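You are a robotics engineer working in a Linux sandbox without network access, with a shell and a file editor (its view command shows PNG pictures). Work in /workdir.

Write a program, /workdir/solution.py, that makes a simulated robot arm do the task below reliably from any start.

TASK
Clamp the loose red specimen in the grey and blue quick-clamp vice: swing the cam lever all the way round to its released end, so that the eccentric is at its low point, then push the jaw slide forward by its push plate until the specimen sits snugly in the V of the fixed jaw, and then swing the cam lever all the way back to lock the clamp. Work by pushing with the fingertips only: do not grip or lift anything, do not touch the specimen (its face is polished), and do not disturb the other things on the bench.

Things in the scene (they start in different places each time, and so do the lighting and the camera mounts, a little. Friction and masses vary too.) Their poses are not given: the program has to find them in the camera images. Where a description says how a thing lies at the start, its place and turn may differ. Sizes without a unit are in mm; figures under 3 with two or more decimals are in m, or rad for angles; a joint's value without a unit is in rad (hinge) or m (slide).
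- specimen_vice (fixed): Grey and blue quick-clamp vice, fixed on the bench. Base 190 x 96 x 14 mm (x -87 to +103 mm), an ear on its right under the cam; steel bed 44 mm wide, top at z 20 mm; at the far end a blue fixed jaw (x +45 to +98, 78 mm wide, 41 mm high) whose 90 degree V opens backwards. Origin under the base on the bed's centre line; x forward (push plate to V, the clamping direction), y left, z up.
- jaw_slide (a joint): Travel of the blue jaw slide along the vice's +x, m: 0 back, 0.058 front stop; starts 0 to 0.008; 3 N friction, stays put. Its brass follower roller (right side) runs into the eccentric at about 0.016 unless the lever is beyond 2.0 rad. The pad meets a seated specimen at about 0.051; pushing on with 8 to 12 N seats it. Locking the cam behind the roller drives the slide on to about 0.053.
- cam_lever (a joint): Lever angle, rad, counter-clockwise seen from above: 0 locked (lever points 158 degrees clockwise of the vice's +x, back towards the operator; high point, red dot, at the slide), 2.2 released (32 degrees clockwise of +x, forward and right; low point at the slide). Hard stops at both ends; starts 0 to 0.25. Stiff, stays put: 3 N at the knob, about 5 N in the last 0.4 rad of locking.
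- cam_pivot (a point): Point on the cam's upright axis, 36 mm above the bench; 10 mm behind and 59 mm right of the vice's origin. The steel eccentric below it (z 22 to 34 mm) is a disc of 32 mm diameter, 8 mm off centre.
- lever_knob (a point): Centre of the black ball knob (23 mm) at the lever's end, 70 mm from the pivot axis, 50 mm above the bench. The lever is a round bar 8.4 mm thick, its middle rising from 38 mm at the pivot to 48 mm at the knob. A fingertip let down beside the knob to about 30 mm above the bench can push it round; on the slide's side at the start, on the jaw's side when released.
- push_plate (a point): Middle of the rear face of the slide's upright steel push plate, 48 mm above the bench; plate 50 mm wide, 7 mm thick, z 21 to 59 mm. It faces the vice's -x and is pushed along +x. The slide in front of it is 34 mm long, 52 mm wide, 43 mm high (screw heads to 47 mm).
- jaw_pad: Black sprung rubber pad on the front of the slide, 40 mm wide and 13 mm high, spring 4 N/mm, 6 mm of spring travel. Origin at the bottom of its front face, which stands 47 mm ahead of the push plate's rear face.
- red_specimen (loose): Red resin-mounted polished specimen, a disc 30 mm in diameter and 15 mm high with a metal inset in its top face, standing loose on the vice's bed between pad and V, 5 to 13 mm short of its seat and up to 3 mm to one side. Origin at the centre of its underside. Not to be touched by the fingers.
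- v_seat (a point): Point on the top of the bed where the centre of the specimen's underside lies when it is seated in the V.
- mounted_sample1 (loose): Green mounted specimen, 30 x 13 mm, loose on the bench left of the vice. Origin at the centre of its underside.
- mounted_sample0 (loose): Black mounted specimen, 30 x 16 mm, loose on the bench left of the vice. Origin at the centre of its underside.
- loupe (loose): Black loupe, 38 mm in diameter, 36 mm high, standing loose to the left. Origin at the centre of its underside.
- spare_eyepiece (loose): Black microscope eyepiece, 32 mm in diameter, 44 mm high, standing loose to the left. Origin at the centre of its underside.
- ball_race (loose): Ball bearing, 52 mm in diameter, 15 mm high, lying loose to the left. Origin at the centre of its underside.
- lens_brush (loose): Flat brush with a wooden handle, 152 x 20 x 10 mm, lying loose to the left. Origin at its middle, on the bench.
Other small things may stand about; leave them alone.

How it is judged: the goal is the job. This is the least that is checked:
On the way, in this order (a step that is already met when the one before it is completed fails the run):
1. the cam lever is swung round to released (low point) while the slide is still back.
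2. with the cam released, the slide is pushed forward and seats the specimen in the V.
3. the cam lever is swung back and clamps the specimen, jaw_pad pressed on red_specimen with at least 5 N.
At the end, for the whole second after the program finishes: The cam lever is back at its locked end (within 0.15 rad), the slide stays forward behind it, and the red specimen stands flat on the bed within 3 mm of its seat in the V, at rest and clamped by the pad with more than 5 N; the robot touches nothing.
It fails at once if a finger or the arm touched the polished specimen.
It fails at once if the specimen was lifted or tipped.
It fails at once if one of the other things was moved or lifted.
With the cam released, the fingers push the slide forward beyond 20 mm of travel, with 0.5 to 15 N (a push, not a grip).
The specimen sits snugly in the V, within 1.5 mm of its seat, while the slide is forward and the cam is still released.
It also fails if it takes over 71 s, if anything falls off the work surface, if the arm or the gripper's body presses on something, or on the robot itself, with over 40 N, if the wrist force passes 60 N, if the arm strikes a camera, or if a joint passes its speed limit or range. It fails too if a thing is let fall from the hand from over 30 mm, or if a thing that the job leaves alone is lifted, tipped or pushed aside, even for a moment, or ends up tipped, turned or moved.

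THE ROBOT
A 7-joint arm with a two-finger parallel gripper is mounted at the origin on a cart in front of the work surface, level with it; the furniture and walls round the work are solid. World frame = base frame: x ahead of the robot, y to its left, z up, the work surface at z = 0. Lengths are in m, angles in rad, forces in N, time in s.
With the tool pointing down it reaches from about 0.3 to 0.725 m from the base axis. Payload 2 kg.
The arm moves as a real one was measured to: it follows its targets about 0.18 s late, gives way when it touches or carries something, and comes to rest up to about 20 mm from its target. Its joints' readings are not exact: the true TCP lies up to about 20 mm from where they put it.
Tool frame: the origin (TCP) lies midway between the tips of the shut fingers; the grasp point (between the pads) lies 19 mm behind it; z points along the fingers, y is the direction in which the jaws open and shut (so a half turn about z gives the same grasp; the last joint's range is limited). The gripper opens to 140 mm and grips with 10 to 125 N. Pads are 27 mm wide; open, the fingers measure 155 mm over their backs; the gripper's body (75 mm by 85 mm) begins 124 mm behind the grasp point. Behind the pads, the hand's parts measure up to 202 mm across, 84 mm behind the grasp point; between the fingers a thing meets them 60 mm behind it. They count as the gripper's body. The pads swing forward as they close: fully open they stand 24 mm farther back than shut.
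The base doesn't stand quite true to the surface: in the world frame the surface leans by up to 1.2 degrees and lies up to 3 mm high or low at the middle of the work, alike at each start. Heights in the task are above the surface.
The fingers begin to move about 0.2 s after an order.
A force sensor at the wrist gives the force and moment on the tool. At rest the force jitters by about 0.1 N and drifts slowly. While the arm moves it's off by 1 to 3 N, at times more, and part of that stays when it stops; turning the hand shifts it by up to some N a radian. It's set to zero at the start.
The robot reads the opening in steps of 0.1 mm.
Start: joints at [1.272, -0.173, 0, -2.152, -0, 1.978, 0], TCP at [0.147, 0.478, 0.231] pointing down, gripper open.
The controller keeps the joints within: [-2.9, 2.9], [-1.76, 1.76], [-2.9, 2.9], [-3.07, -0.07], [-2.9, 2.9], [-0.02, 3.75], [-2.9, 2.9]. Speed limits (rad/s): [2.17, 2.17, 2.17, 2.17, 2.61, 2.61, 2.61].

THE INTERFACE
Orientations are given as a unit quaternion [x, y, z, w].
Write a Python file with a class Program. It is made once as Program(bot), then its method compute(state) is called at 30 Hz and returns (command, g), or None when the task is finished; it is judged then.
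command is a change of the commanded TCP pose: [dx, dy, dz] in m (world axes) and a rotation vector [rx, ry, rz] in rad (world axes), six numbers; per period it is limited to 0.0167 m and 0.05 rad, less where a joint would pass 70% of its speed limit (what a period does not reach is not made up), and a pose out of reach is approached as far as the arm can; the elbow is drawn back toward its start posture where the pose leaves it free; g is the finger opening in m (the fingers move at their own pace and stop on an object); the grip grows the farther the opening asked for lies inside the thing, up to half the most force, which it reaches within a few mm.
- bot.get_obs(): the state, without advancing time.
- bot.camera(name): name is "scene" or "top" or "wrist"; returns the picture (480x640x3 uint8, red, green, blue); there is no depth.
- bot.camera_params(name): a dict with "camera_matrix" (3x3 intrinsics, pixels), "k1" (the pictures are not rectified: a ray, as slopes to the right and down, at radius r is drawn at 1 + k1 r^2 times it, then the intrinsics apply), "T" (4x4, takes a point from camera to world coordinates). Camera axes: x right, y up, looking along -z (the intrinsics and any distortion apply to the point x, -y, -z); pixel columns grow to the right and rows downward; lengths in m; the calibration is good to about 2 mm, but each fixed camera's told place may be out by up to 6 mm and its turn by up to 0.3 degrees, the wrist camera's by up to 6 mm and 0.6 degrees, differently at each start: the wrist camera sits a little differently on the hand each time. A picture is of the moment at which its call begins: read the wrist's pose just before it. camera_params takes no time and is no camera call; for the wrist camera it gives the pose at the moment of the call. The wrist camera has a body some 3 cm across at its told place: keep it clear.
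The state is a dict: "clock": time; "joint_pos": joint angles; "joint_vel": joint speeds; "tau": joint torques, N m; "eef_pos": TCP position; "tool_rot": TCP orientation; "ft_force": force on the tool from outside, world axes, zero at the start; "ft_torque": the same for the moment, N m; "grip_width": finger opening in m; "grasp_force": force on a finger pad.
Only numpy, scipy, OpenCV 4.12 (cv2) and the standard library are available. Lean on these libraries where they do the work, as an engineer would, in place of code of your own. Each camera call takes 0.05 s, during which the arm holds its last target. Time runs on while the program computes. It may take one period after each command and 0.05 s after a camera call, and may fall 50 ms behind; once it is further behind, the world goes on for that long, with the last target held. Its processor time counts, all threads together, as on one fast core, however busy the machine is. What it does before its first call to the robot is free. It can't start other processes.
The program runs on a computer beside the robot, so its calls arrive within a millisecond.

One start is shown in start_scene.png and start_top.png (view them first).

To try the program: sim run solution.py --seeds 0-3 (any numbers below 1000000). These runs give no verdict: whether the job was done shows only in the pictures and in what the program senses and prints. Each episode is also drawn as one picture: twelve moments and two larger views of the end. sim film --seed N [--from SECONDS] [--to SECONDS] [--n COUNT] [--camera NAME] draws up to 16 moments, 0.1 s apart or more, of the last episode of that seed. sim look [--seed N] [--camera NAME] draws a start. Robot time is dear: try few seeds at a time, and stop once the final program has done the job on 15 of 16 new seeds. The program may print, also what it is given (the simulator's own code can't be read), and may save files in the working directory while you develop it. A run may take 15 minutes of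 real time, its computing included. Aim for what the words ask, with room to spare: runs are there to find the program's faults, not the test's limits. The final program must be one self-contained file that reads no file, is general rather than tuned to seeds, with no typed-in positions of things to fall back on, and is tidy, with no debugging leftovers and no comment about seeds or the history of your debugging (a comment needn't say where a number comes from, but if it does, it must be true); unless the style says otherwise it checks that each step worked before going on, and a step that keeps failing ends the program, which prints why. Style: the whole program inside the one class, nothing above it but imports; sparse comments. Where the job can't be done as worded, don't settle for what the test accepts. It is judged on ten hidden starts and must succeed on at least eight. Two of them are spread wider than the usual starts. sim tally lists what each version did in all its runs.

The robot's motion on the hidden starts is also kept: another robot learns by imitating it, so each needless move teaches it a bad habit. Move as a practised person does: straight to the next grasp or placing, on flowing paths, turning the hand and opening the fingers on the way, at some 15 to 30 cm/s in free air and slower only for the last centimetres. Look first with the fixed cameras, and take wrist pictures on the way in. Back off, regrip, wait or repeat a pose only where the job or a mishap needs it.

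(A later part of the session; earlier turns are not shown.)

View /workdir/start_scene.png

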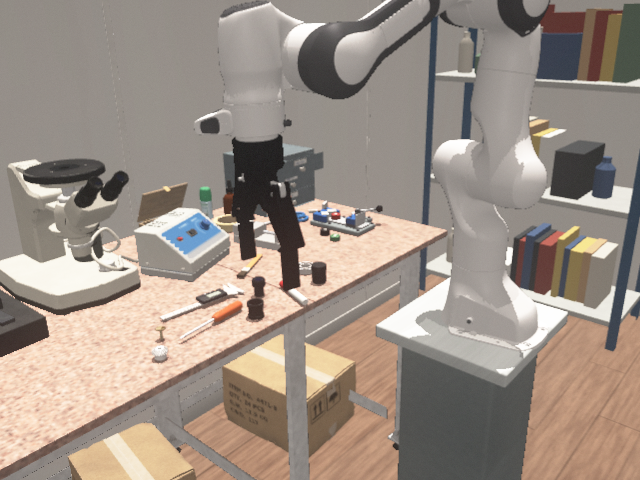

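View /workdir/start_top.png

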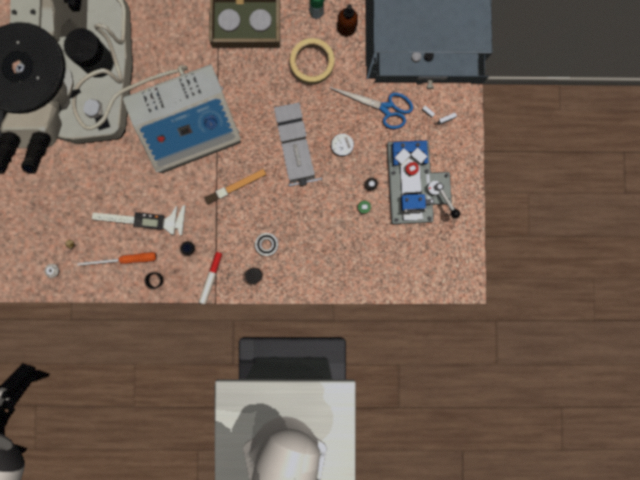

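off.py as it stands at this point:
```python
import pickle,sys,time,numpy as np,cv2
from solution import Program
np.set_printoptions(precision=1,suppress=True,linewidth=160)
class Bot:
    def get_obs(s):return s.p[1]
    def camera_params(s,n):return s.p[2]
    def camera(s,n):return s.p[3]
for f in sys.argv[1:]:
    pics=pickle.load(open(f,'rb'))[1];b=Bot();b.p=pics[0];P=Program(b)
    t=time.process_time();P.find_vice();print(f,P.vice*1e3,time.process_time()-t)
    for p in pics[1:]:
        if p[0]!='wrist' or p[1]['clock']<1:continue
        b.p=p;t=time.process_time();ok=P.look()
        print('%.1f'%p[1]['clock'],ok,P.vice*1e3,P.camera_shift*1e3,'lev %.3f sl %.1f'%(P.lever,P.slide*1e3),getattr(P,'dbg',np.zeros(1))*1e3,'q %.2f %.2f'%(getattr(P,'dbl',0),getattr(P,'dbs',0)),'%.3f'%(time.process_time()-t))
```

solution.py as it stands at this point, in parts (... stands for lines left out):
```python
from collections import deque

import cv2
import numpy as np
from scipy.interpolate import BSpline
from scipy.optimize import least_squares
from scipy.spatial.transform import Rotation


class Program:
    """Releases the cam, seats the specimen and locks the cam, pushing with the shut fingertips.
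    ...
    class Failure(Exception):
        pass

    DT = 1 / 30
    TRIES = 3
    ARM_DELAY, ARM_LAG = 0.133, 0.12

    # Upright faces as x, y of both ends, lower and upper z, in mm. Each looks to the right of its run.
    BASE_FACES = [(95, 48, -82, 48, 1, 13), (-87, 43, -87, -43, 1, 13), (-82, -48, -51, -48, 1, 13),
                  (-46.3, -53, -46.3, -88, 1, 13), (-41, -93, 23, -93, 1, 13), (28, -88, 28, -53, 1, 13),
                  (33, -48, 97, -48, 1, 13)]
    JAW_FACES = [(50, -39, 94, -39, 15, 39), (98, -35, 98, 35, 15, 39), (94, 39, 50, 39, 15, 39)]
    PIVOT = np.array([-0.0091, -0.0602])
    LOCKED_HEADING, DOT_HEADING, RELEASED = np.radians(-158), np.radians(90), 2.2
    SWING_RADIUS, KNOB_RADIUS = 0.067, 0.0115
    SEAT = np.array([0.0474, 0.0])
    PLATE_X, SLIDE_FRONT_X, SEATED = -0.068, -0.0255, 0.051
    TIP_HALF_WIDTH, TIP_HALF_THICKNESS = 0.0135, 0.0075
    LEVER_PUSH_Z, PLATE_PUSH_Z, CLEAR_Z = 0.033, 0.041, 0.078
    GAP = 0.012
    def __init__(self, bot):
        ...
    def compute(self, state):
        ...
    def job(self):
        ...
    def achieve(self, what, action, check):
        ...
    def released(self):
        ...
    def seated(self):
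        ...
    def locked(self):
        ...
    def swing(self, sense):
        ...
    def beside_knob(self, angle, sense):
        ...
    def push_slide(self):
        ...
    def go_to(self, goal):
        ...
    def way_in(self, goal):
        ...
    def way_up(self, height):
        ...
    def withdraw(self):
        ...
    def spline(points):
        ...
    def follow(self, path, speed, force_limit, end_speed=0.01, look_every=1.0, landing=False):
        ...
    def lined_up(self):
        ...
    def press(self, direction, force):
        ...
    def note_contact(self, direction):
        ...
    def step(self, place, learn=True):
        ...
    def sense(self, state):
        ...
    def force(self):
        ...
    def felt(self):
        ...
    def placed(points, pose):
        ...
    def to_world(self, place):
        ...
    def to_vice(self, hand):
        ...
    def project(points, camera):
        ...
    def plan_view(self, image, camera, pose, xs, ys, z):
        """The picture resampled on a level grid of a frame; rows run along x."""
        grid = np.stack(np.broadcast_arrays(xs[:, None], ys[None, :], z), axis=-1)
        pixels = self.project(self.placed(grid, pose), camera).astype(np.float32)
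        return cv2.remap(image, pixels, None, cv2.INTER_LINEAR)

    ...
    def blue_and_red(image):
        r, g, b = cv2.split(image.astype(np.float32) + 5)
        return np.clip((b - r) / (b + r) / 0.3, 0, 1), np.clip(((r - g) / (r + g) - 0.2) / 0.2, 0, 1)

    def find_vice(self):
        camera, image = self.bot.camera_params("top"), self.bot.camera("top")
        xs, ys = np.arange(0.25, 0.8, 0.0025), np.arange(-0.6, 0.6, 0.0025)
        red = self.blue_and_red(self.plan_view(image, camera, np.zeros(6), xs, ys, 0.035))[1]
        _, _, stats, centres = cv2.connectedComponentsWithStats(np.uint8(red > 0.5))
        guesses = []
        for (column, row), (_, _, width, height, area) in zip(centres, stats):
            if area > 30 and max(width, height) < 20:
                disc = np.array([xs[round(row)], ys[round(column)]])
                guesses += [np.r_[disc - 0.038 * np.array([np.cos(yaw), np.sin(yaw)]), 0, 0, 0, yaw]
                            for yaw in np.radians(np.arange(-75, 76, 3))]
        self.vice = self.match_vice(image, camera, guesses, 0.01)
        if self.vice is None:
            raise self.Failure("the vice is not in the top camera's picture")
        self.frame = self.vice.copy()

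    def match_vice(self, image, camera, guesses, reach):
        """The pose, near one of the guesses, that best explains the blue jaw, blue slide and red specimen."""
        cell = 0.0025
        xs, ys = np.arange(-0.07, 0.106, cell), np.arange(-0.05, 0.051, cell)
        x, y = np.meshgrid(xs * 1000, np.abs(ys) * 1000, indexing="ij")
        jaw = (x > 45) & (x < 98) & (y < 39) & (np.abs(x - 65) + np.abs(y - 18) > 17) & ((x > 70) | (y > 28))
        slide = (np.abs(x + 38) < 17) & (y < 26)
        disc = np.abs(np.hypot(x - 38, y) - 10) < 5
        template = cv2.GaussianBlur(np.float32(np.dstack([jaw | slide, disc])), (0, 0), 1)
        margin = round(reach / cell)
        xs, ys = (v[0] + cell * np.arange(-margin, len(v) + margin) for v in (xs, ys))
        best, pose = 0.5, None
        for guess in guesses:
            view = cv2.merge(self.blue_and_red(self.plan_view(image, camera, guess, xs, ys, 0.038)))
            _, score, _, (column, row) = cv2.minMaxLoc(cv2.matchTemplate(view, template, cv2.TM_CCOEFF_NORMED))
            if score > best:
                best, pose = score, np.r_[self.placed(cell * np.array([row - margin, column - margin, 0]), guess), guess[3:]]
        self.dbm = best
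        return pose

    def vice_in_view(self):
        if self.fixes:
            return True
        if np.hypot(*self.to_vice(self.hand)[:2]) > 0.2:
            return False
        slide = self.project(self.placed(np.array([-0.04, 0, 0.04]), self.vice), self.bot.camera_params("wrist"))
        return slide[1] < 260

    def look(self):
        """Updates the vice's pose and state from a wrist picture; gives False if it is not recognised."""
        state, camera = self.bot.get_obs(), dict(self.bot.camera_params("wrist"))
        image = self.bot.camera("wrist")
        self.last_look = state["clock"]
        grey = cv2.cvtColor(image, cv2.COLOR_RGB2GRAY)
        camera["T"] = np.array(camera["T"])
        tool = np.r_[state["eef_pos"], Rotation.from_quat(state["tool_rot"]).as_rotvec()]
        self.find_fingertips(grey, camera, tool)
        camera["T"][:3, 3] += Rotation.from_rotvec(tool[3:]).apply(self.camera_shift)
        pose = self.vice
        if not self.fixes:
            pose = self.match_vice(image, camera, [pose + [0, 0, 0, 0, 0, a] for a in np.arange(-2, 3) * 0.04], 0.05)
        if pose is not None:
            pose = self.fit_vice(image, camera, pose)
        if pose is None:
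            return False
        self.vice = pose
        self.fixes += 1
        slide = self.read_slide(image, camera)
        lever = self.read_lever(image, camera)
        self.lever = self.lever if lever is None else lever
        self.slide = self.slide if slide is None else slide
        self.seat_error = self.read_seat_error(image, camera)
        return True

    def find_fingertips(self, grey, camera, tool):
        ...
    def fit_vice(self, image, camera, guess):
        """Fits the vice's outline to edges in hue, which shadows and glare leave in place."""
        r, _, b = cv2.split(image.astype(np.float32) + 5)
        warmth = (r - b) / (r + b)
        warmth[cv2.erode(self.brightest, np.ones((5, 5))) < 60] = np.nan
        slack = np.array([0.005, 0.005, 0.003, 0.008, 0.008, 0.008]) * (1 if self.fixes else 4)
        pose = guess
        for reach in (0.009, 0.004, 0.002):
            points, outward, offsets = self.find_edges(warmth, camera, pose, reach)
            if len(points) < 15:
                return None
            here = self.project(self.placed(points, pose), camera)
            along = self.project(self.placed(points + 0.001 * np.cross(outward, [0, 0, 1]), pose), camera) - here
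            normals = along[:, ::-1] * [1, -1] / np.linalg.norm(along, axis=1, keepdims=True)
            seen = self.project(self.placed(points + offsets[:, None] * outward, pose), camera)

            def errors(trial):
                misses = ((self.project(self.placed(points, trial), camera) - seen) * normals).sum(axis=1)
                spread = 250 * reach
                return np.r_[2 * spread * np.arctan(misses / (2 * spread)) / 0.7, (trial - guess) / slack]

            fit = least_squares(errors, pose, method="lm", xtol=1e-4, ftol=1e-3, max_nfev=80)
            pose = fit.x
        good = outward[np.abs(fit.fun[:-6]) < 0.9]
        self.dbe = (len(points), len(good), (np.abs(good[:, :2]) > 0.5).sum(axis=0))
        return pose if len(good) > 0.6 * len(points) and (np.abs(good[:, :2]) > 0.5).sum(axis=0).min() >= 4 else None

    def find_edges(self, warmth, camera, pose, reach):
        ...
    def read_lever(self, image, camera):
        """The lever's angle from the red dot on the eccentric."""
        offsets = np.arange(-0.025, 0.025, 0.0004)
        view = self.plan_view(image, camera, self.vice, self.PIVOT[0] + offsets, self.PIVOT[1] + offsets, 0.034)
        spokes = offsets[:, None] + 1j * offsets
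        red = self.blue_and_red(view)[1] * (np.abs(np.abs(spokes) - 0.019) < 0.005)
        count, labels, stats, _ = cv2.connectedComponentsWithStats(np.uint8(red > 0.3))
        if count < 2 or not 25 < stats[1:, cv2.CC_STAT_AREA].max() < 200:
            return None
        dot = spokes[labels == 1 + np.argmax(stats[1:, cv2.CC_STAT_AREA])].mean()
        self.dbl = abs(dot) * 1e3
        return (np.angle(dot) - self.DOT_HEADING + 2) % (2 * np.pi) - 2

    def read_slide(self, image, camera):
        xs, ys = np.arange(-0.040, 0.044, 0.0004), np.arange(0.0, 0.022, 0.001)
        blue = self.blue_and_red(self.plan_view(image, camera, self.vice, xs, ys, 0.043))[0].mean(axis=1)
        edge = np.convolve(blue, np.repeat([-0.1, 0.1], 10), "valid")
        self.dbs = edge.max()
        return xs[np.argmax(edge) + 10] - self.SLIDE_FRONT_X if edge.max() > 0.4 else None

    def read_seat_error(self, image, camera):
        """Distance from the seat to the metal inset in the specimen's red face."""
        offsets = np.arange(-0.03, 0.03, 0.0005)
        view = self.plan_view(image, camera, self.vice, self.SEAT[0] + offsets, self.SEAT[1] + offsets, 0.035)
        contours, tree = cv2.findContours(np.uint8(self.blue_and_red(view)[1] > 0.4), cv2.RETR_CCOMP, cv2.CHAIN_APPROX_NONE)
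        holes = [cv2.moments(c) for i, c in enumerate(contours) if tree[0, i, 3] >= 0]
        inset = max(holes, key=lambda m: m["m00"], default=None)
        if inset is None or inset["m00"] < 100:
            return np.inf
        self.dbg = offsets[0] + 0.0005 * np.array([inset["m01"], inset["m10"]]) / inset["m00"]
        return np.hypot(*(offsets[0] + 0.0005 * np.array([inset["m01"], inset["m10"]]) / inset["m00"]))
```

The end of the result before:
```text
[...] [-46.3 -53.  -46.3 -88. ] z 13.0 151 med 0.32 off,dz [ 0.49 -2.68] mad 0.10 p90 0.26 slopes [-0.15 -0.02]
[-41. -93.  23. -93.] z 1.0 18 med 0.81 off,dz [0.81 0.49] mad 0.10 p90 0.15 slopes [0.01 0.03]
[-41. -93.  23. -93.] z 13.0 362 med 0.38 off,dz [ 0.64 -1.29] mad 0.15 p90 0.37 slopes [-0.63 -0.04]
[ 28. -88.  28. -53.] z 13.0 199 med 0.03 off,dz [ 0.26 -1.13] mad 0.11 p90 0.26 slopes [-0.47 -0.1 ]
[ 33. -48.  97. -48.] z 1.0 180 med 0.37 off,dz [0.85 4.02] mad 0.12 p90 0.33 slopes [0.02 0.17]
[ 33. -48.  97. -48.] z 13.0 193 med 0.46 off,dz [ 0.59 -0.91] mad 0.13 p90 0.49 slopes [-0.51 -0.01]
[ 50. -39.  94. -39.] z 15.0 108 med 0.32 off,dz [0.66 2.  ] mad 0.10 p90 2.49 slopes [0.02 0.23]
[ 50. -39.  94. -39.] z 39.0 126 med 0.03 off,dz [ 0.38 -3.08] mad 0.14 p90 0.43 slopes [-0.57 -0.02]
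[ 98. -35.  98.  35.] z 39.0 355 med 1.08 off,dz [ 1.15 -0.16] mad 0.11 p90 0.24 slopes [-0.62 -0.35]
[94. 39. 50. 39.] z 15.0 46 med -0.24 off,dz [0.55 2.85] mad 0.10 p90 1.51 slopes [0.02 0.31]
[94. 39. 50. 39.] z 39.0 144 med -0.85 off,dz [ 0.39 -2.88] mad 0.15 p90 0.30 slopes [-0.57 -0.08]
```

```bash
cd /workdir; python3 - <<'E'
s=open('solution.py').read()
a=s.index("    BASE_FACES =");b=s.index("    PIVOT =")
s=s[:a]+'''    BASE_FACES = [(95, 48.7, -82, 48.7, 5, 12), (-87.4, 43, -87.4, -43, 5, 12), (-82, -48.7, -51, -48.7, 5, 12),
                  (-46.7, -53, -46.7, -88, 5, 12), (-41, -93.6, 23, -93.6, 5, 12), (28.3, -88, 28.3, -53, 5, 12),
                  (33, -48.7, 97, -48.7, 5, 12)]
    JAW_FACES = [(50, -39.5, 94, -39.5, 17, 36), (99.1, -35, 99.1, 35, 17, 39), (94, 39.5, 50, 39.5, 17, 36)]
'''+s[b:]
open('solution.py','w').write(s)
s=open('off.py').read().replace("'%.3f'%(time","getattr(P,'dbe',0),'%.2f'%P.dbm,'%.3f'%(time").replace("P.vice*1e3,time","P.vice*1e3,P.dbm,time").replace("P.camera_shift*1e3,","")
open('off.py','w').write(s)
E
python3 off.py d/r_36807.pk d/r_11956.pk d/r_35118.pk; python3 off.py d/r_*.pk | grep -c False
```

```text
d/r_36807.pk [ 482.2 -229.4    0.     0.     0.    52.4] 0.9287407398223877 0.13190395199999994
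3.0 True [ 488.  -240.6    2.   -17.8   14.9   40.4] lev 0.150 sl 3.5 [-7.9  0.1] q 19.42 0.90 (48, 48, array([12, 36])) 0.81 0.048
3.2 True [ 487.2 -240.5    0.6  -15.5   15.1   40.9] lev 0.153 sl 3.1 [-8.   0.3] q 19.69 0.89 (82, 82, array([31, 51])) 0.81 0.036
3.4 True [ 486.3 -240.2   -0.   -12.2   13.3   41. ] lev 0.148 sl 3.1 [-8.1  0.9] q 20.17 0.94 (90, 90, array([32, 58])) 0.81 0.037
3.7 True [ 485.3 -239.5   -1.1  -12.2   17.2   43.1] lev 0.146 sl 3.1 [-8.1  1.2] q 20.44 0.94 (82, 81, array([25, 56])) 0.81 0.037
3.9 True [ 484.8 -238.6   -1.5  -13.5   19.7   44.9] lev 0.154 sl 3.5 [-8.   1.4] q 20.62 0.93 (75, 75, array([21, 54])) 0.81 0.033
4.1 True [ 484.9 -237.7   -1.   -14.4   20.4   46. ] lev 0.151 sl 3.9 [-8.1  1.5] q 20.62 0.92 (72, 72, array([21, 51])) 0.81 0.034
4.3 True [ 485.3 -236.7   -0.2  -14.2   19.6   47.4] lev 0.159 sl 4.3 [-8.1  1.5] q 20.63 0.91 (64, 64, array([21, 43])) 0.81 0.032
4.5 True [ 485.5 -236.1    0.2  -13.6   20.    48.3] lev 0.155 sl 4.3 [-8.   1.6] q 20.66 0.91 (60, 60, array([21, 39])) 0.81 0.032
4.7 True [ 485.6 -235.7    0.4  -14.2   19.6   48.8] lev 0.156 sl 4.3 [-8.   1.6] q 20.67 0.91 (57, 57, array([21, 36])) 0.81 0.031
5.0 True [ 485.7 -235.6    0.6  -14.    19.6   49. ] lev 0.157 sl 4.3 [-8.   1.6] q 20.66 0.91 (56, 56, array([21, 35])) 0.81 0.028
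5.2 True [ 485.6 -235.4    0.3  -15.2   20.6   49.3] lev 0.153 sl 3.9 [-8.   1.6] q 20.60 0.93 (53, 53, array([21, 32])) 0.81 0.029
5.4 True [ 485.4 -235.3   -0.   -16.5   20.7   49.2] lev 0.242 sl 3.1 [-8.   1.6] q 20.63 0.94 (53, 53, array([22, 31])) 0.81 0.025
5.6 True [ 485.1 -235.1   -0.4  -16.8   21.6   48.8] lev 0.498 sl 3.1 [-8.   1.6] q 20.62 0.95 (52, 52, array([22, 30])) 0.81 0.024
5.8 True [ 484.7 -234.9   -0.8  -17.5   21.    48.8] lev 0.744 sl 3.1 [-8.   1.6] q 20.49 0.94 (52, 52, array([22, 30])) 0.81 0.025
6.8 True [ 483.2 -234.6   -1.2  -25.5   15.7   47.6] lev 1.928 sl 3.1 [-7.7  1.9] q 20.23 0.70 (55, 55, array([18, 37])) 0.81 0.024
7.6 True [ 483.2 -234.5   -1.1  -29.6   12.    47. ] lev 2.200 sl 3.1 [-7.7  1.8] q 20.24 0.94 (62, 62, array([19, 43])) 0.81 0.024
8.3 True [ 482.8 -235.8   -1.9  -30.9   12.6   45.5] lev 2.190 sl 3.1 [-7.8  1.9] q 20.15 0.94 (64, 64, array([19, 45])) 0.81 0.024
9.1 True [ 485.  -237.7    0.1  -26.8   13.2   46.5] lev 2.190 sl 3.5 [-7.4  0.9] q 20.15 0.92 (71, 71, array([22, 49])) 0.81 0.025
10.1 True [ 486.6 -235.7    1.5  -25.7   12.    47.7] lev 2.190 sl 3.9 [-6.7  0.4] q 20.15 0.96 (43, 42, array([ 4, 38])) 0.81 0.023
11.8 True [ 486.4 -235.9    2.   -24.8   12.3   48. ] lev 2.190 sl 52.3 [ 0.2 -0.8] q 20.15 0.96 (56, 56, array([22, 34])) 0.81 0.024
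11.9 True [ 486.4 -235.9    2.   -24.6   12.8   48. ] lev 2.190 sl 52.3 [ 0.2 -0.7] q 20.15 0.96 (56, 56, array([22, 34])) 0.81 0.024
12.0 True [ 486.4 -235.9    2.   -24.4   13.1   47.9] lev 2.190 sl 52.3 [ 0.2 -0.7] q 20.15 0.95 (56, 56, array([22, 34])) 0.81 0.024
12.8 True [ 485.9 -236.     1.7  -25.1   15.4   47.4] lev 2.190 sl 51.1 [ 0.2 -0.6] q 20.15 0.95 (59, 58, array([22, 36])) 0.81 0.026
13.6 True [ 486.6 -236.9    1.1  -25.8   14.8   46.9] lev 2.190 sl 51.5 [ 1.2 -0.7] q 20.15 0.94 (49, 48, array([ 8, 40])) 0.81 0.023
14.6 True [ 486.4 -235.6    1.5  -26.9   13.3   47.8] lev 2.190 sl 51.5 [ 1.  -0.8] q 20.15 0.96 (54, 52, array([12, 40])) 0.81 0.026
16.2 True [ 486.5 -235.8    2.1  -25.2   13.5   47.5] lev 2.190 sl 52.3 [ 0.2 -0.8] q 20.15 0.95 (56, 56, array([22, 34])) 0.81 0.026
16.2 True [ 486.5 -235.8    2.1  -24.3   14.    47.6] lev 2.190 sl 52.3 [ 0.1 -0.6] q 20.15 0.95 (56, 56, array([22, 34])) 0.81 0.028
16.3 True [ 486.5 -235.9    2.1  -24.3   13.7   47.5] lev 2.190 sl 52.3 [ 0.1 -0.6] q 20.15 0.94 (56, 56, array([22, 34])) 0.81 0.025
17.1 True [ 486.  -236.     1.8  -24.2   15.2   47.3] lev 2.190 sl 51.1 [ 0.2 -0.6] q 20.15 0.96 (58, 58, array([22, 36])) 0.81 0.029
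17.9 True [ 486.2 -236.4    1.9  -26.4   17.5   46.3] lev 2.190 sl 51.1 [ 0.4 -0.7] q 20.15 0.96 (57, 57, array([20, 37])) 0.81 0.028
19.3 True [ 486.5 -236.     2.2  -25.4   16.5   47.5] lev 2.190 sl 51.9 [ 0.1 -0.7] q 20.15 0.94 (56, 56, array([22, 34])) 0.81 0.027
19.4 True [ 486.5 -236.     2.1  -24.7   15.5   47.5] lev 2.190 sl 52.3 [ 0.  -0.7] q 20.15 0.95 (56, 56, array([22, 34])) 0.81 0.028
19.4 True [ 486.5 -236.     2.1  -24.4   14.9   47.4] lev 2.190 sl 52.3 [ 0.1 -0.8] q 20.15 0.95 (56, 56, array([22, 34])) 0.81 0.029
20.8 True [ 485.6 -238.1    0.9  -23.1   16.2   44.9] lev 2.190 sl 51.1 [ 0.2 -0.5] q 20.15 0.94 (66, 66, array([22, 44])) 0.81 0.030
d/r_11956.pk [ 538.1 -164.     0.     0.     0.  -261.8] 0.909341037273407 0.11605014199999975
3.0 True [ 551.8 -183.9   -2.9  -12.8    2.9 -262.7] lev 0.014 sl 1.9 [-12.   -1.6] q 19.36 0.95 (24, 24, array([16,  8])) 0.54 0.040
3.3 True [ 550.6 -183.3   -2.9  -12.7    1.9 -262. ] lev 0.033 sl 1.9 [-12.5  -1.3] q 19.63 0.95 (80, 79, array([31, 48])) 0.54 0.035
4.0 True [ 547.7 -179.4   -4.5  -14.1    4.7 -258.2] lev 0.055 sl 2.3 [-12.9  -0.4] q 20.50 0.93 (66, 66, array([20, 46])) 0.54 0.031
5.1 True [ 547.9 -177.6   -3.8  -16.1    5.2 -255.1] lev 0.214 sl 1.9 [-12.9  -0.4] q 20.46 0.95 (52, 52, array([22, 30])) 0.54 0.031
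6.1 True [ 547.4 -176.8   -5.   -17.8    4.7 -256.1] lev 1.610 sl 1.9 [-12.6   0.1] q 20.27 0.21 (51, 51, array([21, 30])) 0.54 0.029
7.1 True [ 547.4 -176.1   -5.2  -22.2    3.  -257.6] lev 2.199 sl 1.5 [-12.6   0. ] q 20.28 0.95 (60, 59, array([18, 41])) 0.54 0.030
7.9 True [ 547.1 -177.1   -5.7  -24.6    4.5 -258.3] lev 2.191 sl 1.5 [-12.7   0. ] q 20.15 0.95 (62, 61, array([19, 42])) 0.54 0.032
8.7 True [ 548.6 -179.6   -3.6  -21.9    2.5 -258.4] lev 2.191 sl 1.9 [-12.3  -1.1] q 20.15 0.93 (67, 67, array([22, 45])) 0.54 0.036
9.7 True [ 549.2 -178.    -2.1  -19.5    0.7 -256.7] lev 2.191 sl 2.3 [-11.8  -1.5] q 20.15 0.97 (42, 41, array([ 5, 36])) 0.54 0.030
11.5 True [ 548.5 -178.4   -2.3  -19.4    1.2 -256.6] lev 2.191 sl 52.3 [ 0.2 -0.6] q 20.15 0.98 (54, 54, array([21, 33])) 0.54 0.029
12.2 True [ 548.2 -178.3   -2.5  -18.6    2.6 -256.9] lev 2.191 sl 51.1 [ 0.2 -0.6] q 20.15 0.98 (55, 55, array([21, 34])) 0.54 0.030
13.0 True [ 548.1 -178.9   -4.5  -19.3    0.4 -258.7] lev 2.224 sl 51.5 [ 0.3 -0.1] q 20.60 0.95 (69, 69, array([25, 44])) 0.54 0.032
14.0 True [ 546.8 -176.8   -5.   -23.9   -0.1 -258.8] lev 2.196 sl 51.1 [0.1 0.5] q 20.73 0.95 (61, 61, array([16, 45])) 0.54 0.032
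15.1 True [ 546.6 -176.8   -4.8  -22.8   -0.1 -257. ] lev 1.268 sl 51.1 [0.1 0.5] q 20.73 0.00 (48, 48, array([21, 27])) 0.54 0.028
16.3 True [ 547.5 -176.5   -4.2  -20.4    7.1 -254.9] lev -0.005 sl 51.1 [0.1 0.5] q 20.58 0.37 (51, 51, array([21, 30])) 0.54 0.028
16.4 True [ 547.5 -176.5   -4.2  -19.9   10.2 -254.8] lev 0.002 sl 51.1 [0.1 0.5] q 20.58 0.38 (51, 51, array([21, 30])) 0.54 0.027
16.5 True [ 547.5 -176.4   -4.3  -19.6   11.5 -254.9] lev 0.004 sl 51.1 [0.1 0.5] q 20.56 0.37 (51, 51, array([21, 30])) 0.54 0.024
17.3 True [ 547.3 -177.5   -5.1  -20.1   12.4 -255.4] lev 0.011 sl 53.1 [0.1 0.5] q 20.80 0.97 (55, 55, array([21, 34])) 0.54 0.026
18.0 True [ 547.3 -179.2   -5.6  -23.1    9.8 -257.5] lev 0.012 sl 53.1 [-0.1  0.4] q 20.50 0.95 (66, 66, array([25, 41])) 0.54 0.027
18.8 True [ 546.9 -178.    -5.6  -23.     5.2 -258.9] lev 0.006 sl 53.1 [-0.   0.6] q 20.74 0.95 (55, 55, array([26, 29])) 0.54 0.026
19.8 True [ 546.8 -177.2   -4.9  -21.2    5.7 -255.7] lev 0.012 sl 53.1 [-0.   0.6] q 20.84 0.10 (52, 52, array([21, 31])) 0.54 0.026
21.1 True [ 547.3 -176.6   -4.4  -19.9   10.1 -255.1] lev 0.001 sl 53.1 [-0.   0.6] q 20.59 0.94 (54, 54, array([21, 33])) 0.54 0.029
21.2 True [ 547.4 -176.5   -4.5  -20.    12.2 -254.9] lev 0.007 sl 53.1 [-0.   0.6] q 20.58 0.94 (54, 54, array([21, 33])) 0.54 0.029
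22.5 True [ 547.  -179.7   -6.7  -21.5   13.9 -257.4] lev 0.009 sl 53.1 [0.1 0.6] q 20.57 0.96 (68, 68, array([21, 47])) 0.54 0.032
d/r_35118.pk [ 506.1 -196.2    0.     0.     0.  -366.5] 0.9115452170372009 0.11314298500000008
3.1 True [ 511.8 -210.6    0.3   -7.6    8.  -403. ] lev 0.101 sl 4.3 [-6.3  2. ] q 19.61 0.92 (53, 52, array([19, 33])) 0.61 0.035
3.3 True [ 510.8 -210.7   -1.2   -8.6    9.3 -402. ] lev 0.109 sl 4.3 [-6.3  2. ] q 19.69 0.92 (84, 83, array([32, 51])) 0.61 0.030
3.5 True [ 510.  -210.    -1.2   -5.1    9.6 -401.8] lev 0.119 sl 4.3 [-6.6  2.4] q 20.03 0.92 (84, 83, array([28, 55])) 0.61 0.030
4.2 True [ 509.5 -207.7   -0.7   -4.5    9.5 -398.8] lev 0.138 sl 4.7 [-6.9  2.9] q 20.53 0.91 (65, 65, array([21, 44])) 0.61 0.028
4.8 True [ 509.7 -206.4   -0.    -5.1    9.4 -396.7] lev 0.137 sl 4.7 [-6.9  2.9] q 20.58 0.92 (55, 55, array([21, 34])) 0.61 0.027
5.4 True [ 509.2 -206.6   -0.9   -9.1   10.7 -396.2] lev 0.442 sl 3.9 [-6.9  2.9] q 20.64 0.93 (52, 52, array([22, 30])) 0.61 0.024
6.0 True [ 508.  -206.5   -2.2  -15.    12.7 -396.2] lev 1.280 sl 3.9 [-6.4  3.5] q 20.41 0.34 (51, 51, array([24, 27])) 0.61 0.024
6.6 True [ 507.3 -206.7   -2.9  -24.9    8.6 -396.9] lev 2.048 sl 4.3 [-6.3  3.4] q 20.00 0.92 (60, 59, array([18, 41])) 0.61 0.027
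7.9 True [ 507.4 -206.8   -2.9  -27.8    8.  -397. ] lev 2.188 sl 4.3 [-6.4  3.5] q 20.03 0.92 (62, 62, array([18, 44])) 0.61 0.025
8.5 True [ 507.2 -207.3   -3.1  -28.7    8.8 -397.3] lev 2.189 sl 4.3 [-6.4  3.4] q 20.02 0.91 (62, 62, array([18, 44])) 0.61 0.026
9.1 True [ 507.8 -209.1   -2.9  -28.3    3.  -399. ] lev 2.213 sl 4.3 [-6.3  3. ] q 20.03 0.90 (87, 87, array([30, 57])) 0.61 0.030
9.7 True [ 510.3 -209.1   -1.1  -26.7    3.  -397.2] lev 2.213 sl 5.1 [-5.6  1.8] q 20.03 0.96 (60, 59, array([19, 40])) 0.61 0.027
10.3 True [ 511.  -207.6   -0.3  -25.9    3.  -395.4] lev 2.213 sl 5.1 [-5.5  1.7] q 20.03 0.95 (45, 44, array([ 6, 38])) 0.61 0.025
11.0 True [ 510.4 -207.6   -0.1  -22.6    3.2 -395.2] lev 2.213 sl 21.9 [-5.7  1.8] q 20.03 0.96 (59, 59, array([20, 39])) 0.61 0.028
12.8 True [ 510.  -208.4    0.3  -22.9    6.4 -396.2] lev 2.213 sl 52.7 [ 0.3 -0.7] q 20.03 0.96 (56, 56, array([22, 34])) 0.61 0.028
13.4 True [ 509.5 -208.1    0.1  -24.1    9.9 -396.5] lev 2.213 sl 51.5 [ 0.4 -0.7] q 20.03 0.95 (57, 57, array([22, 35])) 0.61 0.025
14.0 True [ 508.9 -209.3   -0.7  -25.9   10.7 -398.7] lev 2.213 sl 51.5 [ 0.3 -0.5] q 20.03 0.95 (61, 60, array([25, 35])) 0.61 0.026
14.7 True [ 507.8 -209.1   -2.4  -30.9    7.2 -399.7] lev 2.207 sl 51.1 [0.1 0.3] q 20.34 0.93 (81, 81, array([30, 51])) 0.61 0.030
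15.3 True [ 507.6 -207.6   -2.4  -32.7    5.5 -398. ] lev 2.197 sl 51.1 [0.1 0.6] q 20.44 0.94 (60, 60, array([18, 42])) 0.61 0.029
15.9 True [ 507.1 -207.5   -2.9  -33.8    6.4 -398.1] lev 2.036 sl 51.1 [0.  0.7] q 20.49 0.91 (64, 64, array([21, 43])) 0.61 0.032
16.5 True [ 507.1 -207.    -2.5  -27.7   11.5 -397.1] lev 1.355 sl 51.1 [-0.   0.6] q 20.68 0.40 (50, 50, array([24, 26])) 0.61 0.029
17.1 True [ 508.2 -206.6   -1.5  -18.    14.7 -396.9] lev 0.523 sl 51.1 [-0.   0.6] q 20.83 0.15 (52, 52, array([22, 30])) 0.61 0.028
18.3 True [ 509.  -206.4   -0.6  -12.    12.7 -396.4] lev 0.005 sl 53.1 [-0.   0.6] q 20.70 0.83 (53, 53, array([21, 32])) 0.61 0.026
18.9 True [ 508.9 -206.9   -0.6  -10.2   11.5 -396.5] lev 0.013 sl 53.1 [-0.   0.6] q 20.84 0.93 (55, 55, array([20, 35])) 0.61 0.025
19.5 True [ 508.3 -208.5   -1.8  -11.6   11.2 -398.7] lev 0.006 sl 53.1 [-0.1  0.7] q 20.90 0.93 (66, 65, array([20, 45])) 0.61 0.026
19.9 True [ 508.2 -208.7   -1.9  -12.9   11.6 -399.3] lev 0.001 sl 53.1 [-0.1  0.7] q 20.81 0.93 (66, 65, array([20, 45])) 0.61 0.026
0
```

```bash
cd /workdir; python3 - <<'E'
import re
s=open('solution.py').read()
def rep(a,b):
    global s
    assert s.count(a)==1,(a,s.count(a)); s=s.replace(a,b)
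rep("return cv2.remap(image, pixels, None, cv2.INTER_LINEAR)","return cv2.remap(image, pixels, None, cv2.INTER_LINEAR, borderValue=(np.nan,) * 3)")
rep("""        r, g, b = cv2.split(image.astype(np.float32) + 5)
        return np.clip""","""        r, g, b = cv2.split(image + 5)
        return np.clip""")
rep("r, _, b = cv2.split(image.astype(np.float32) + 5)","r, _, b = cv2.split(image + 5)")
rep("        warmth[cv2.erode(self.brightest, np.ones((5, 5))) < 60] = np.nan\n","")
rep('self.bot.camera("top")','np.float32(self.bot.camera("top"))')
rep("""        pose = self.vice
        if not self.fixes:""","""        image = np.float32(image)
        image[cv2.erode(cv2.medianBlur(self.brightest, 15), np.ones((5, 5))) < 58] = np.nan  # hidden by the fingers
        pose = self.vice
        if not self.fixes:""")
rep("view = cv2.merge(self.blue_and_red(self.plan_view(image, camera, guess, xs, ys, 0.038)))","view = np.nan_to_num(cv2.merge(self.blue_and_red(self.plan_view(image, camera, guess, xs, ys, 0.038))))")
a=s.index("    def read_slide");b=s.index("    def read_seat_error")
s=s[:a]+'''    def read_slide(self, image, camera):
        """The slide's travel from the front edge of its blue top."""
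        xs, ys = np.arange(-0.040, 0.044, 0.0004), np.arange(-0.022, 0.022, 0.001)
        blue = self.blue_and_red(self.plan_view(image, camera, self.vice, xs, ys, 0.042))[0]
        fall = sliding_window_view(blue, 16, axis=0) @ np.repeat([1 / 8, -1 / 8], 8)
        edge = np.nansum(fall, axis=1) / np.maximum(np.isfinite(fall).sum(axis=1), 10)
        self.dbs = edge.max()
        return xs[np.argmax(edge) + 8] - self.SLIDE_FRONT_X if edge.max() > 0.6 else None

'''+s[b:]
rep("from scipy.interpolate","from numpy.lib.stride_tricks import sliding_window_view\nfrom scipy.interpolate")
rep("offsets, 0.034)","offsets, 0.032)");rep("offsets, 0.035)","offsets, 0.033)")
rep("""        slide = self.project(self.placed(np.array([-0.04, 0, 0.04]), self.vice), self.bot.camera_params("wrist"))
        return slide[1] < 260
""","""        ends = self.placed(np.array([[-0.04, 0, 0.04], [0.1, 0, 0.04]]), self.vice)
        slide, jaw = self.project(ends, self.bot.camera_params("wrist"))
        return slide[1] < 260 and jaw[0] < 590
""")
open('solution.py','w').write(s)
E
python3 off.py d/r_11956.pk d/r_34803.pk d/r_36923.pk; python3 off.py d/r_*.pk | grep False
```

```text
d/r_11956.pk [ 538.1 -164.     0.     0.     0.  -261.8] 0.9093908071517944 0.141862897
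3.0 True [ 551.9 -184.    -3.2  -17.3    1.1 -263.3] lev -0.034 sl 2.3 [-10.8  -2.5] q 18.18 0.93 (61, 61, array([22, 39])) 0.57 0.061
3.3 True [ 550.7 -183.4   -3.   -15.4   -0.2 -262.2] lev -0.003 sl 2.3 [-11.6  -1.9] q 18.75 0.93 (85, 83, array([31, 52])) 0.57 0.051
4.0 True [ 547.7 -179.4   -4.5  -15.3    3.5 -258.3] lev 0.053 sl 2.3 [-12.5  -0.3] q 20.30 0.92 (66, 66, array([20, 46])) 0.57 0.049
5.1 True [ 547.9 -177.6   -3.7  -16.4    4.5 -255.1] lev 0.209 sl 1.9 [-12.5  -0.3] q 20.39 0.95 (52, 52, array([22, 30])) 0.57 0.048
6.1 True [ 547.4 -176.8   -5.   -18.     4.4 -256.1] lev 1.608 sl 1.9 [-11.9   0.7] q 20.19 0.94 (51, 51, array([21, 30])) 0.57 0.046
7.1 True [ 547.4 -176.1   -5.2  -22.2    2.8 -257.6] lev 2.195 sl 1.5 [-12.1   0.8] q 20.22 0.94 (60, 59, array([18, 41])) 0.57 0.048
7.9 True [ 547.1 -177.1   -5.7  -24.6    4.5 -258.3] lev 2.185 sl 1.5 [-12.2   0.9] q 20.06 0.94 (62, 61, array([19, 42])) 0.57 0.047
8.7 True [ 548.6 -179.6   -3.6  -21.9    2.4 -258.4] lev 2.185 sl 2.3 [-11.5  -1.3] q 20.06 0.93 (67, 67, array([22, 45])) 0.57 0.048
9.7 True [ 549.2 -178.    -2.1  -19.5    0.7 -256.7] lev 2.185 sl 2.7 [-10.7  -2. ] q 20.06 0.94 (42, 41, array([ 5, 36])) 0.57 0.049
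11.5 True [ 548.5 -178.4   -2.3  -19.4    1.2 -256.6] lev 2.185 sl 52.7 [ 0.8 -1.2] q 20.06 0.95 (54, 54, array([21, 33])) 0.57 0.047
12.2 True [ 548.2 -178.3   -2.5  -18.6    2.6 -256.9] lev 2.185 sl 51.5 [ 0.8 -1.1] q 20.06 0.96 (55, 55, array([21, 34])) 0.57 0.045
13.0 True [ 548.1 -178.9   -4.5  -19.6    0.6 -258.6] lev 2.246 sl 51.5 [ 1.  -0.1] q 20.84 0.95 (68, 68, array([25, 43])) 0.57 0.047
14.0 True [ 546.8 -176.8   -5.   -24.    -0.  -258.9] lev 2.197 sl 51.5 [0.6 1. ] q 20.85 0.95 (61, 61, array([16, 45])) 0.57 0.048
15.1 True [ 546.6 -176.8   -4.8  -22.8    0.  -257. ] lev 1.267 sl 51.5 [0.6 1. ] q 21.04 0.94 (48, 48, array([21, 27])) 0.57 0.047
16.3 True [ 547.5 -176.5   -4.2  -20.4    7.2 -254.9] lev -0.002 sl 53.5 [0.6 1. ] q 20.79 0.97 (51, 51, array([21, 30])) 0.57 0.054
16.4 True [ 547.5 -176.5   -4.2  -19.9   10.2 -254.8] lev -0.000 sl 53.5 [0.6 1. ] q 20.80 0.95 (51, 51, array([21, 30])) 0.57 0.050
16.5 True [ 547.5 -176.4   -4.3  -19.6   11.5 -254.9] lev 0.002 sl 53.5 [0.6 1. ] q 20.82 0.95 (51, 51, array([21, 30])) 0.57 0.049
17.3 True [ 547.3 -177.5   -5.1  -20.1   12.4 -255.4] lev 0.014 sl 53.1 [0.6 1. ] q 21.12 0.96 (55, 55, array([21, 34])) 0.57 0.044
18.0 True [ 547.3 -179.2   -5.6  -23.1    9.8 -257.5] lev 0.010 sl 53.1 [0.3 0.7] q 20.62 0.96 (66, 66, array([25, 41])) 0.57 0.046
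18.8 True [ 546.9 -178.    -5.6  -23.     5.2 -258.9] lev 0.007 sl 53.1 [0.4 1. ] q 20.82 0.96 (55, 55, array([26, 29])) 0.57 0.047
19.8 True [ 546.8 -177.2   -4.9  -21.2    5.7 -255.7] lev 0.020 sl 53.1 [0.4 1. ] q 21.08 0.97 (52, 52, array([21, 31])) 0.57 0.046
21.1 True [ 547.3 -176.6   -4.4  -19.9   10.1 -255.1] lev 0.005 sl 53.1 [0.4 1. ] q 20.85 0.94 (54, 54, array([21, 33])) 0.57 0.052
21.2 True [ 547.4 -176.5   -4.5  -20.    12.2 -254.9] lev 0.007 sl 53.1 [0.4 1. ] q 20.85 0.97 (54, 54, array([21, 33])) 0.57 0.052
22.5 True [ 547.  -179.7   -6.7  -21.5   13.9 -257.4] lev 0.006 sl 53.1 [0.5 1. ] q 20.87 0.94 (68, 68, array([21, 47])) 0.57 0.052
d/r_34803.pk [ 452.2 -236.2    0.     0.     0.   104.7] 0.9208394289016724 0.127299646
3.0 True [ 463.4 -263.1   -0.1  -19.4   17.8  107.3] lev 0.163 sl 4.3 [-10.5  -2.6] q 18.17 0.87 (55, 55, array([17, 38])) 0.83 0.059
3.2 True [ 462.1 -263.    -1.5  -17.3   19.   108.4] lev 0.165 sl 3.9 [-10.6  -1.8] q 18.79 0.89 (78, 78, array([32, 46])) 0.83 0.050
3.5 True [ 460.6 -262.4   -2.6  -15.4   21.7  109.3] lev 0.171 sl 3.9 [-10.9  -1.1] q 19.37 0.90 (91, 85, array([32, 53])) 0.83 0.050
4.1 True [ 459.1 -259.3   -3.2  -19.2   22.   114.9] lev 0.166 sl 4.7 [-10.5   0.1] q 20.44 0.86 (71, 71, array([21, 50])) 0.83 0.046
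4.7 True [ 459.8 -257.6   -1.8  -18.7   20.1  117.5] lev 0.163 sl 5.1 [-10.4   0.2] q 20.42 0.86 (58, 58, array([21, 37])) 0.83 0.046
5.3 True [ 459.5 -257.2   -2.6  -19.9   20.5  117.4] lev 0.426 sl 4.3 [-10.4   0.2] q 20.39 0.91 (53, 53, array([22, 31])) 0.83 0.050
5.9 True [ 458.6 -256.5   -3.   -19.8   16.   117.4] lev 1.208 sl 4.7 [-9.7  0.6] q 20.30 0.84 (49, 44, array([24, 20])) 0.83 0.047
6.5 True [ 458.1 -256.2   -3.1  -24.7   15.3  116. ] lev 1.915 sl 4.3 [-9.8  0.9] q 20.25 0.88 (54, 52, array([20, 32])) 0.83 0.047
7.5 True [ 458.1 -256.    -2.8  -24.6   16.6  116.1] lev 2.193 sl 4.3 [-9.9  1. ] q 20.36 0.91 (56, 56, array([18, 38])) 0.83 0.046
8.1 True [ 457.9 -256.7   -3.1  -25.6   17.4  115.6] lev 2.190 sl 4.3 [-10.    1.1] q 20.20 0.90 (57, 57, array([19, 38])) 0.83 0.049
8.7 True [ 458.7 -258.8   -3.3  -27.9   18.2  113.9] lev 2.223 sl 4.3 [-9.9  0. ] q 20.55 0.81 (87, 87, array([31, 56])) 0.83 0.052
9.3 True [ 461.4 -259.1   -1.4  -24.1   18.2  114.6] lev 2.223 sl 4.7 [-9.1 -1.6] q 20.55 0.90 (53, 52, array([16, 36])) 0.83 0.050
9.9 True [ 461.9 -257.6   -0.7  -22.9   17.4  115.4] lev 2.223 sl 5.1 [-8.7 -1.8] q 20.55 0.91 (42, 41, array([ 6, 35])) 0.83 0.047
10.5 True [ 461.8 -257.7   -0.1  -22.3   17.7  114.9] lev 2.223 sl 21.5 [-9.4 -1.9] q 20.55 0.92 (52, 50, array([17, 33])) 0.83 0.044
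11.9 True [ 461.6 -257.9    0.1  -23.1   19.1  114.5] lev 2.223 sl 52.3 [ 0.7 -1.2] q 20.55 0.90 (51, 50, array([21, 29])) 0.83 0.046
12.5 True [ 461.1 -257.9   -0.2  -24.4   20.9  114.8] lev 2.223 sl 51.1 [ 0.8 -1.2] q 20.55 0.93 (54, 53, array([22, 31])) 0.83 0.048
13.1 True [ 460.6 -259.2   -1.3  -20.7   18.2  112.7] lev 2.223 sl 51.1 [ 0.8 -0.8] q 20.55 0.92 (61, 56, array([26, 30])) 0.83 0.048
13.7 True [ 459.1 -258.5   -2.4  -22.9   15.4  112.9] lev 2.219 sl 50.7 [0.5 0.5] q 21.05 0.88 (76, 76, array([28, 48])) 0.83 0.051
14.4 True [ 458.5 -257.1   -2.1  -26.    14.9  114.5] lev 2.201 sl 50.7 [0.6 0.9] q 21.04 0.89 (63, 62, array([18, 44])) 0.83 0.049
15.0 True [ 458.1 -257.    -2.6  -25.5   17.7  114.4] lev 1.888 sl 50.7 [0.5 1.2] q 21.08 0.87 (58, 57, array([22, 35])) 0.83 0.050
15.6 True [ 457.6 -256.8   -2.8  -24.    13.9  116. ] lev 1.235 sl 51.5 [0.5 1.2] q 21.11 0.90 (47, 44, array([23, 21])) 0.83 0.049
16.2 True [ 458.3 -256.4   -2.4  -20.1   16.7  116.2] lev 0.518 sl 51.1 [0.5 1.2] q 21.12 0.74 (49, 49, array([22, 27])) 0.83 0.047
17.5 True [ 459.  -256.2   -2.3  -19.3   19.5  116.9] lev -0.001 sl 53.1 [0.5 1.2] q 20.82 0.92 (52, 52, array([21, 31])) 0.83 0.043
18.1 True [ 458.9 -257.2   -2.6  -19.8   21.5  116.6] lev 0.006 sl 53.1 [0.5 1.2] q 20.98 0.95 (53, 53, array([20, 33])) 0.83 0.049
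18.8 True [ 457.9 -258.9   -4.1  -22.4   22.9  114.6] lev 0.007 sl 53.1 [0.5 1. ] q 20.81 0.93 (62, 61, array([20, 41])) 0.83 0.050
19.2 True [ 457.7 -259.3   -4.4  -24.4   23.2  114.1] lev 0.002 sl 53.1 [0.5 1. ] q 20.86 0.92 (63, 61, array([20, 41])) 0.83 0.054
d/r_36923.pk [ 534.5 -292.5    0.     0.     0.     0. ] 0.9166870713233948 0.1319641690000002
3.2 True [ 547.6 -315.8   -5.8  -18.6   13.2  -28.8] lev 0.016 sl 5.9 [-5.9 -3.7] q 18.28 0.87 (68, 68, array([26, 42])) 0.81 0.060
3.4 True [ 545.6 -315.1   -6.9  -18.4   15.3  -27.9] lev 0.029 sl 5.9 [-6.2 -3.3] q 18.71 0.86 (78, 78, array([32, 46])) 0.81 0.047
4.2 True [ 541.7 -310.4   -8.   -19.7   16.8  -23.6] lev 0.058 sl 6.3 [-6.7 -1.3] q 20.40 0.88 (68, 68, array([20, 48])) 0.81 0.046
5.2 True [ 542.6 -308.9   -7.4  -21.4   18.6  -21.5] lev 0.068 sl 5.5 [-6.7 -1.3] q 20.39 0.89 (54, 54, array([21, 33])) 0.81 0.045
6.2 True [ 543.1 -309.    -8.8  -21.5   15.6  -23.2] lev 1.420 sl 5.9 [-6.  -0.6] q 20.24 0.80 (49, 45, array([24, 21])) 0.81 0.048
7.8 True [ 543.8 -308.1   -8.6  -25.7   11.   -24.2] lev 2.186 sl 5.5 [-6.2 -0.3] q 20.21 0.88 (57, 57, array([19, 38])) 0.81 0.051
8.5 True [ 543.3 -308.9   -9.4  -28.    11.5  -25.7] lev 2.175 sl 5.5 [-6.3 -0.3] q 19.96 0.88 (57, 57, array([18, 39])) 0.81 0.046
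9.3 True [ 544.7 -311.8   -7.4  -27.    12.3  -24.8] lev 2.175 sl 5.9 [-5.8 -2.2] q 19.96 0.82 (76, 76, array([26, 50])) 0.81 0.049
10.1 True [ 546.  -311.2   -6.3  -26.    12.3  -23.7] lev 2.175 sl 6.3 [-5.2 -3. ] q 19.96 0.84 (52, 47, array([12, 35])) 0.81 0.047
11.1 True [ 545.8 -310.5   -5.3  -25.9   14.5  -23.3] lev 2.175 sl 25.5 [-5.6 -3.1] q 19.96 0.85 (55, 50, array([19, 31])) 0.81 0.045
12.2 True [ 545.5 -310.6   -5.1  -25.4   17.7  -24.1] lev 2.175 sl 52.3 [ 0.7 -1.1] q 19.96 0.93 (54, 49, array([21, 28])) 0.81 0.042
13.0 True [ 545.1 -311.    -5.3  -24.1   20.5  -24.9] lev 2.175 sl 51.1 [ 0.7 -1. ] q 19.96 0.88 (57, 52, array([22, 30])) 0.81 0.044
13.8 True [ 545.  -311.7   -7.2  -25.5   16.7  -26. ] lev 2.247 sl 51.1 [ 0.8 -0.2] q 20.95 0.84 (66, 66, array([24, 42])) 0.81 0.047
14.8 True [ 543.7 -308.8   -7.6  -32.6   12.4  -24.9] lev 2.195 sl 51.1 [0.6 1.1] q 20.87 0.85 (62, 62, array([17, 45])) 0.81 0.047
15.8 True [ 541.5 -309.1   -8.3  -34.2    9.5  -22.5] lev 1.271 sl 51.5 [0.6 1.1] q 20.85 0.81 (50, 47, array([23, 24])) 0.81 0.046
17.3 True [ 542.  -307.5   -7.6  -26.4   17.2  -21.7] lev -0.009 sl 53.5 [0.6 1.1] q 20.66 0.96 (51, 51, array([21, 30])) 0.81 0.040
18.6 True [ 540.5 -310.6   -9.9  -31.3   20.3  -23.9] lev 0.000 sl 53.5 [0.5 0.7] q 20.78 0.93 (67, 67, array([20, 47])) 0.81 0.045
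```

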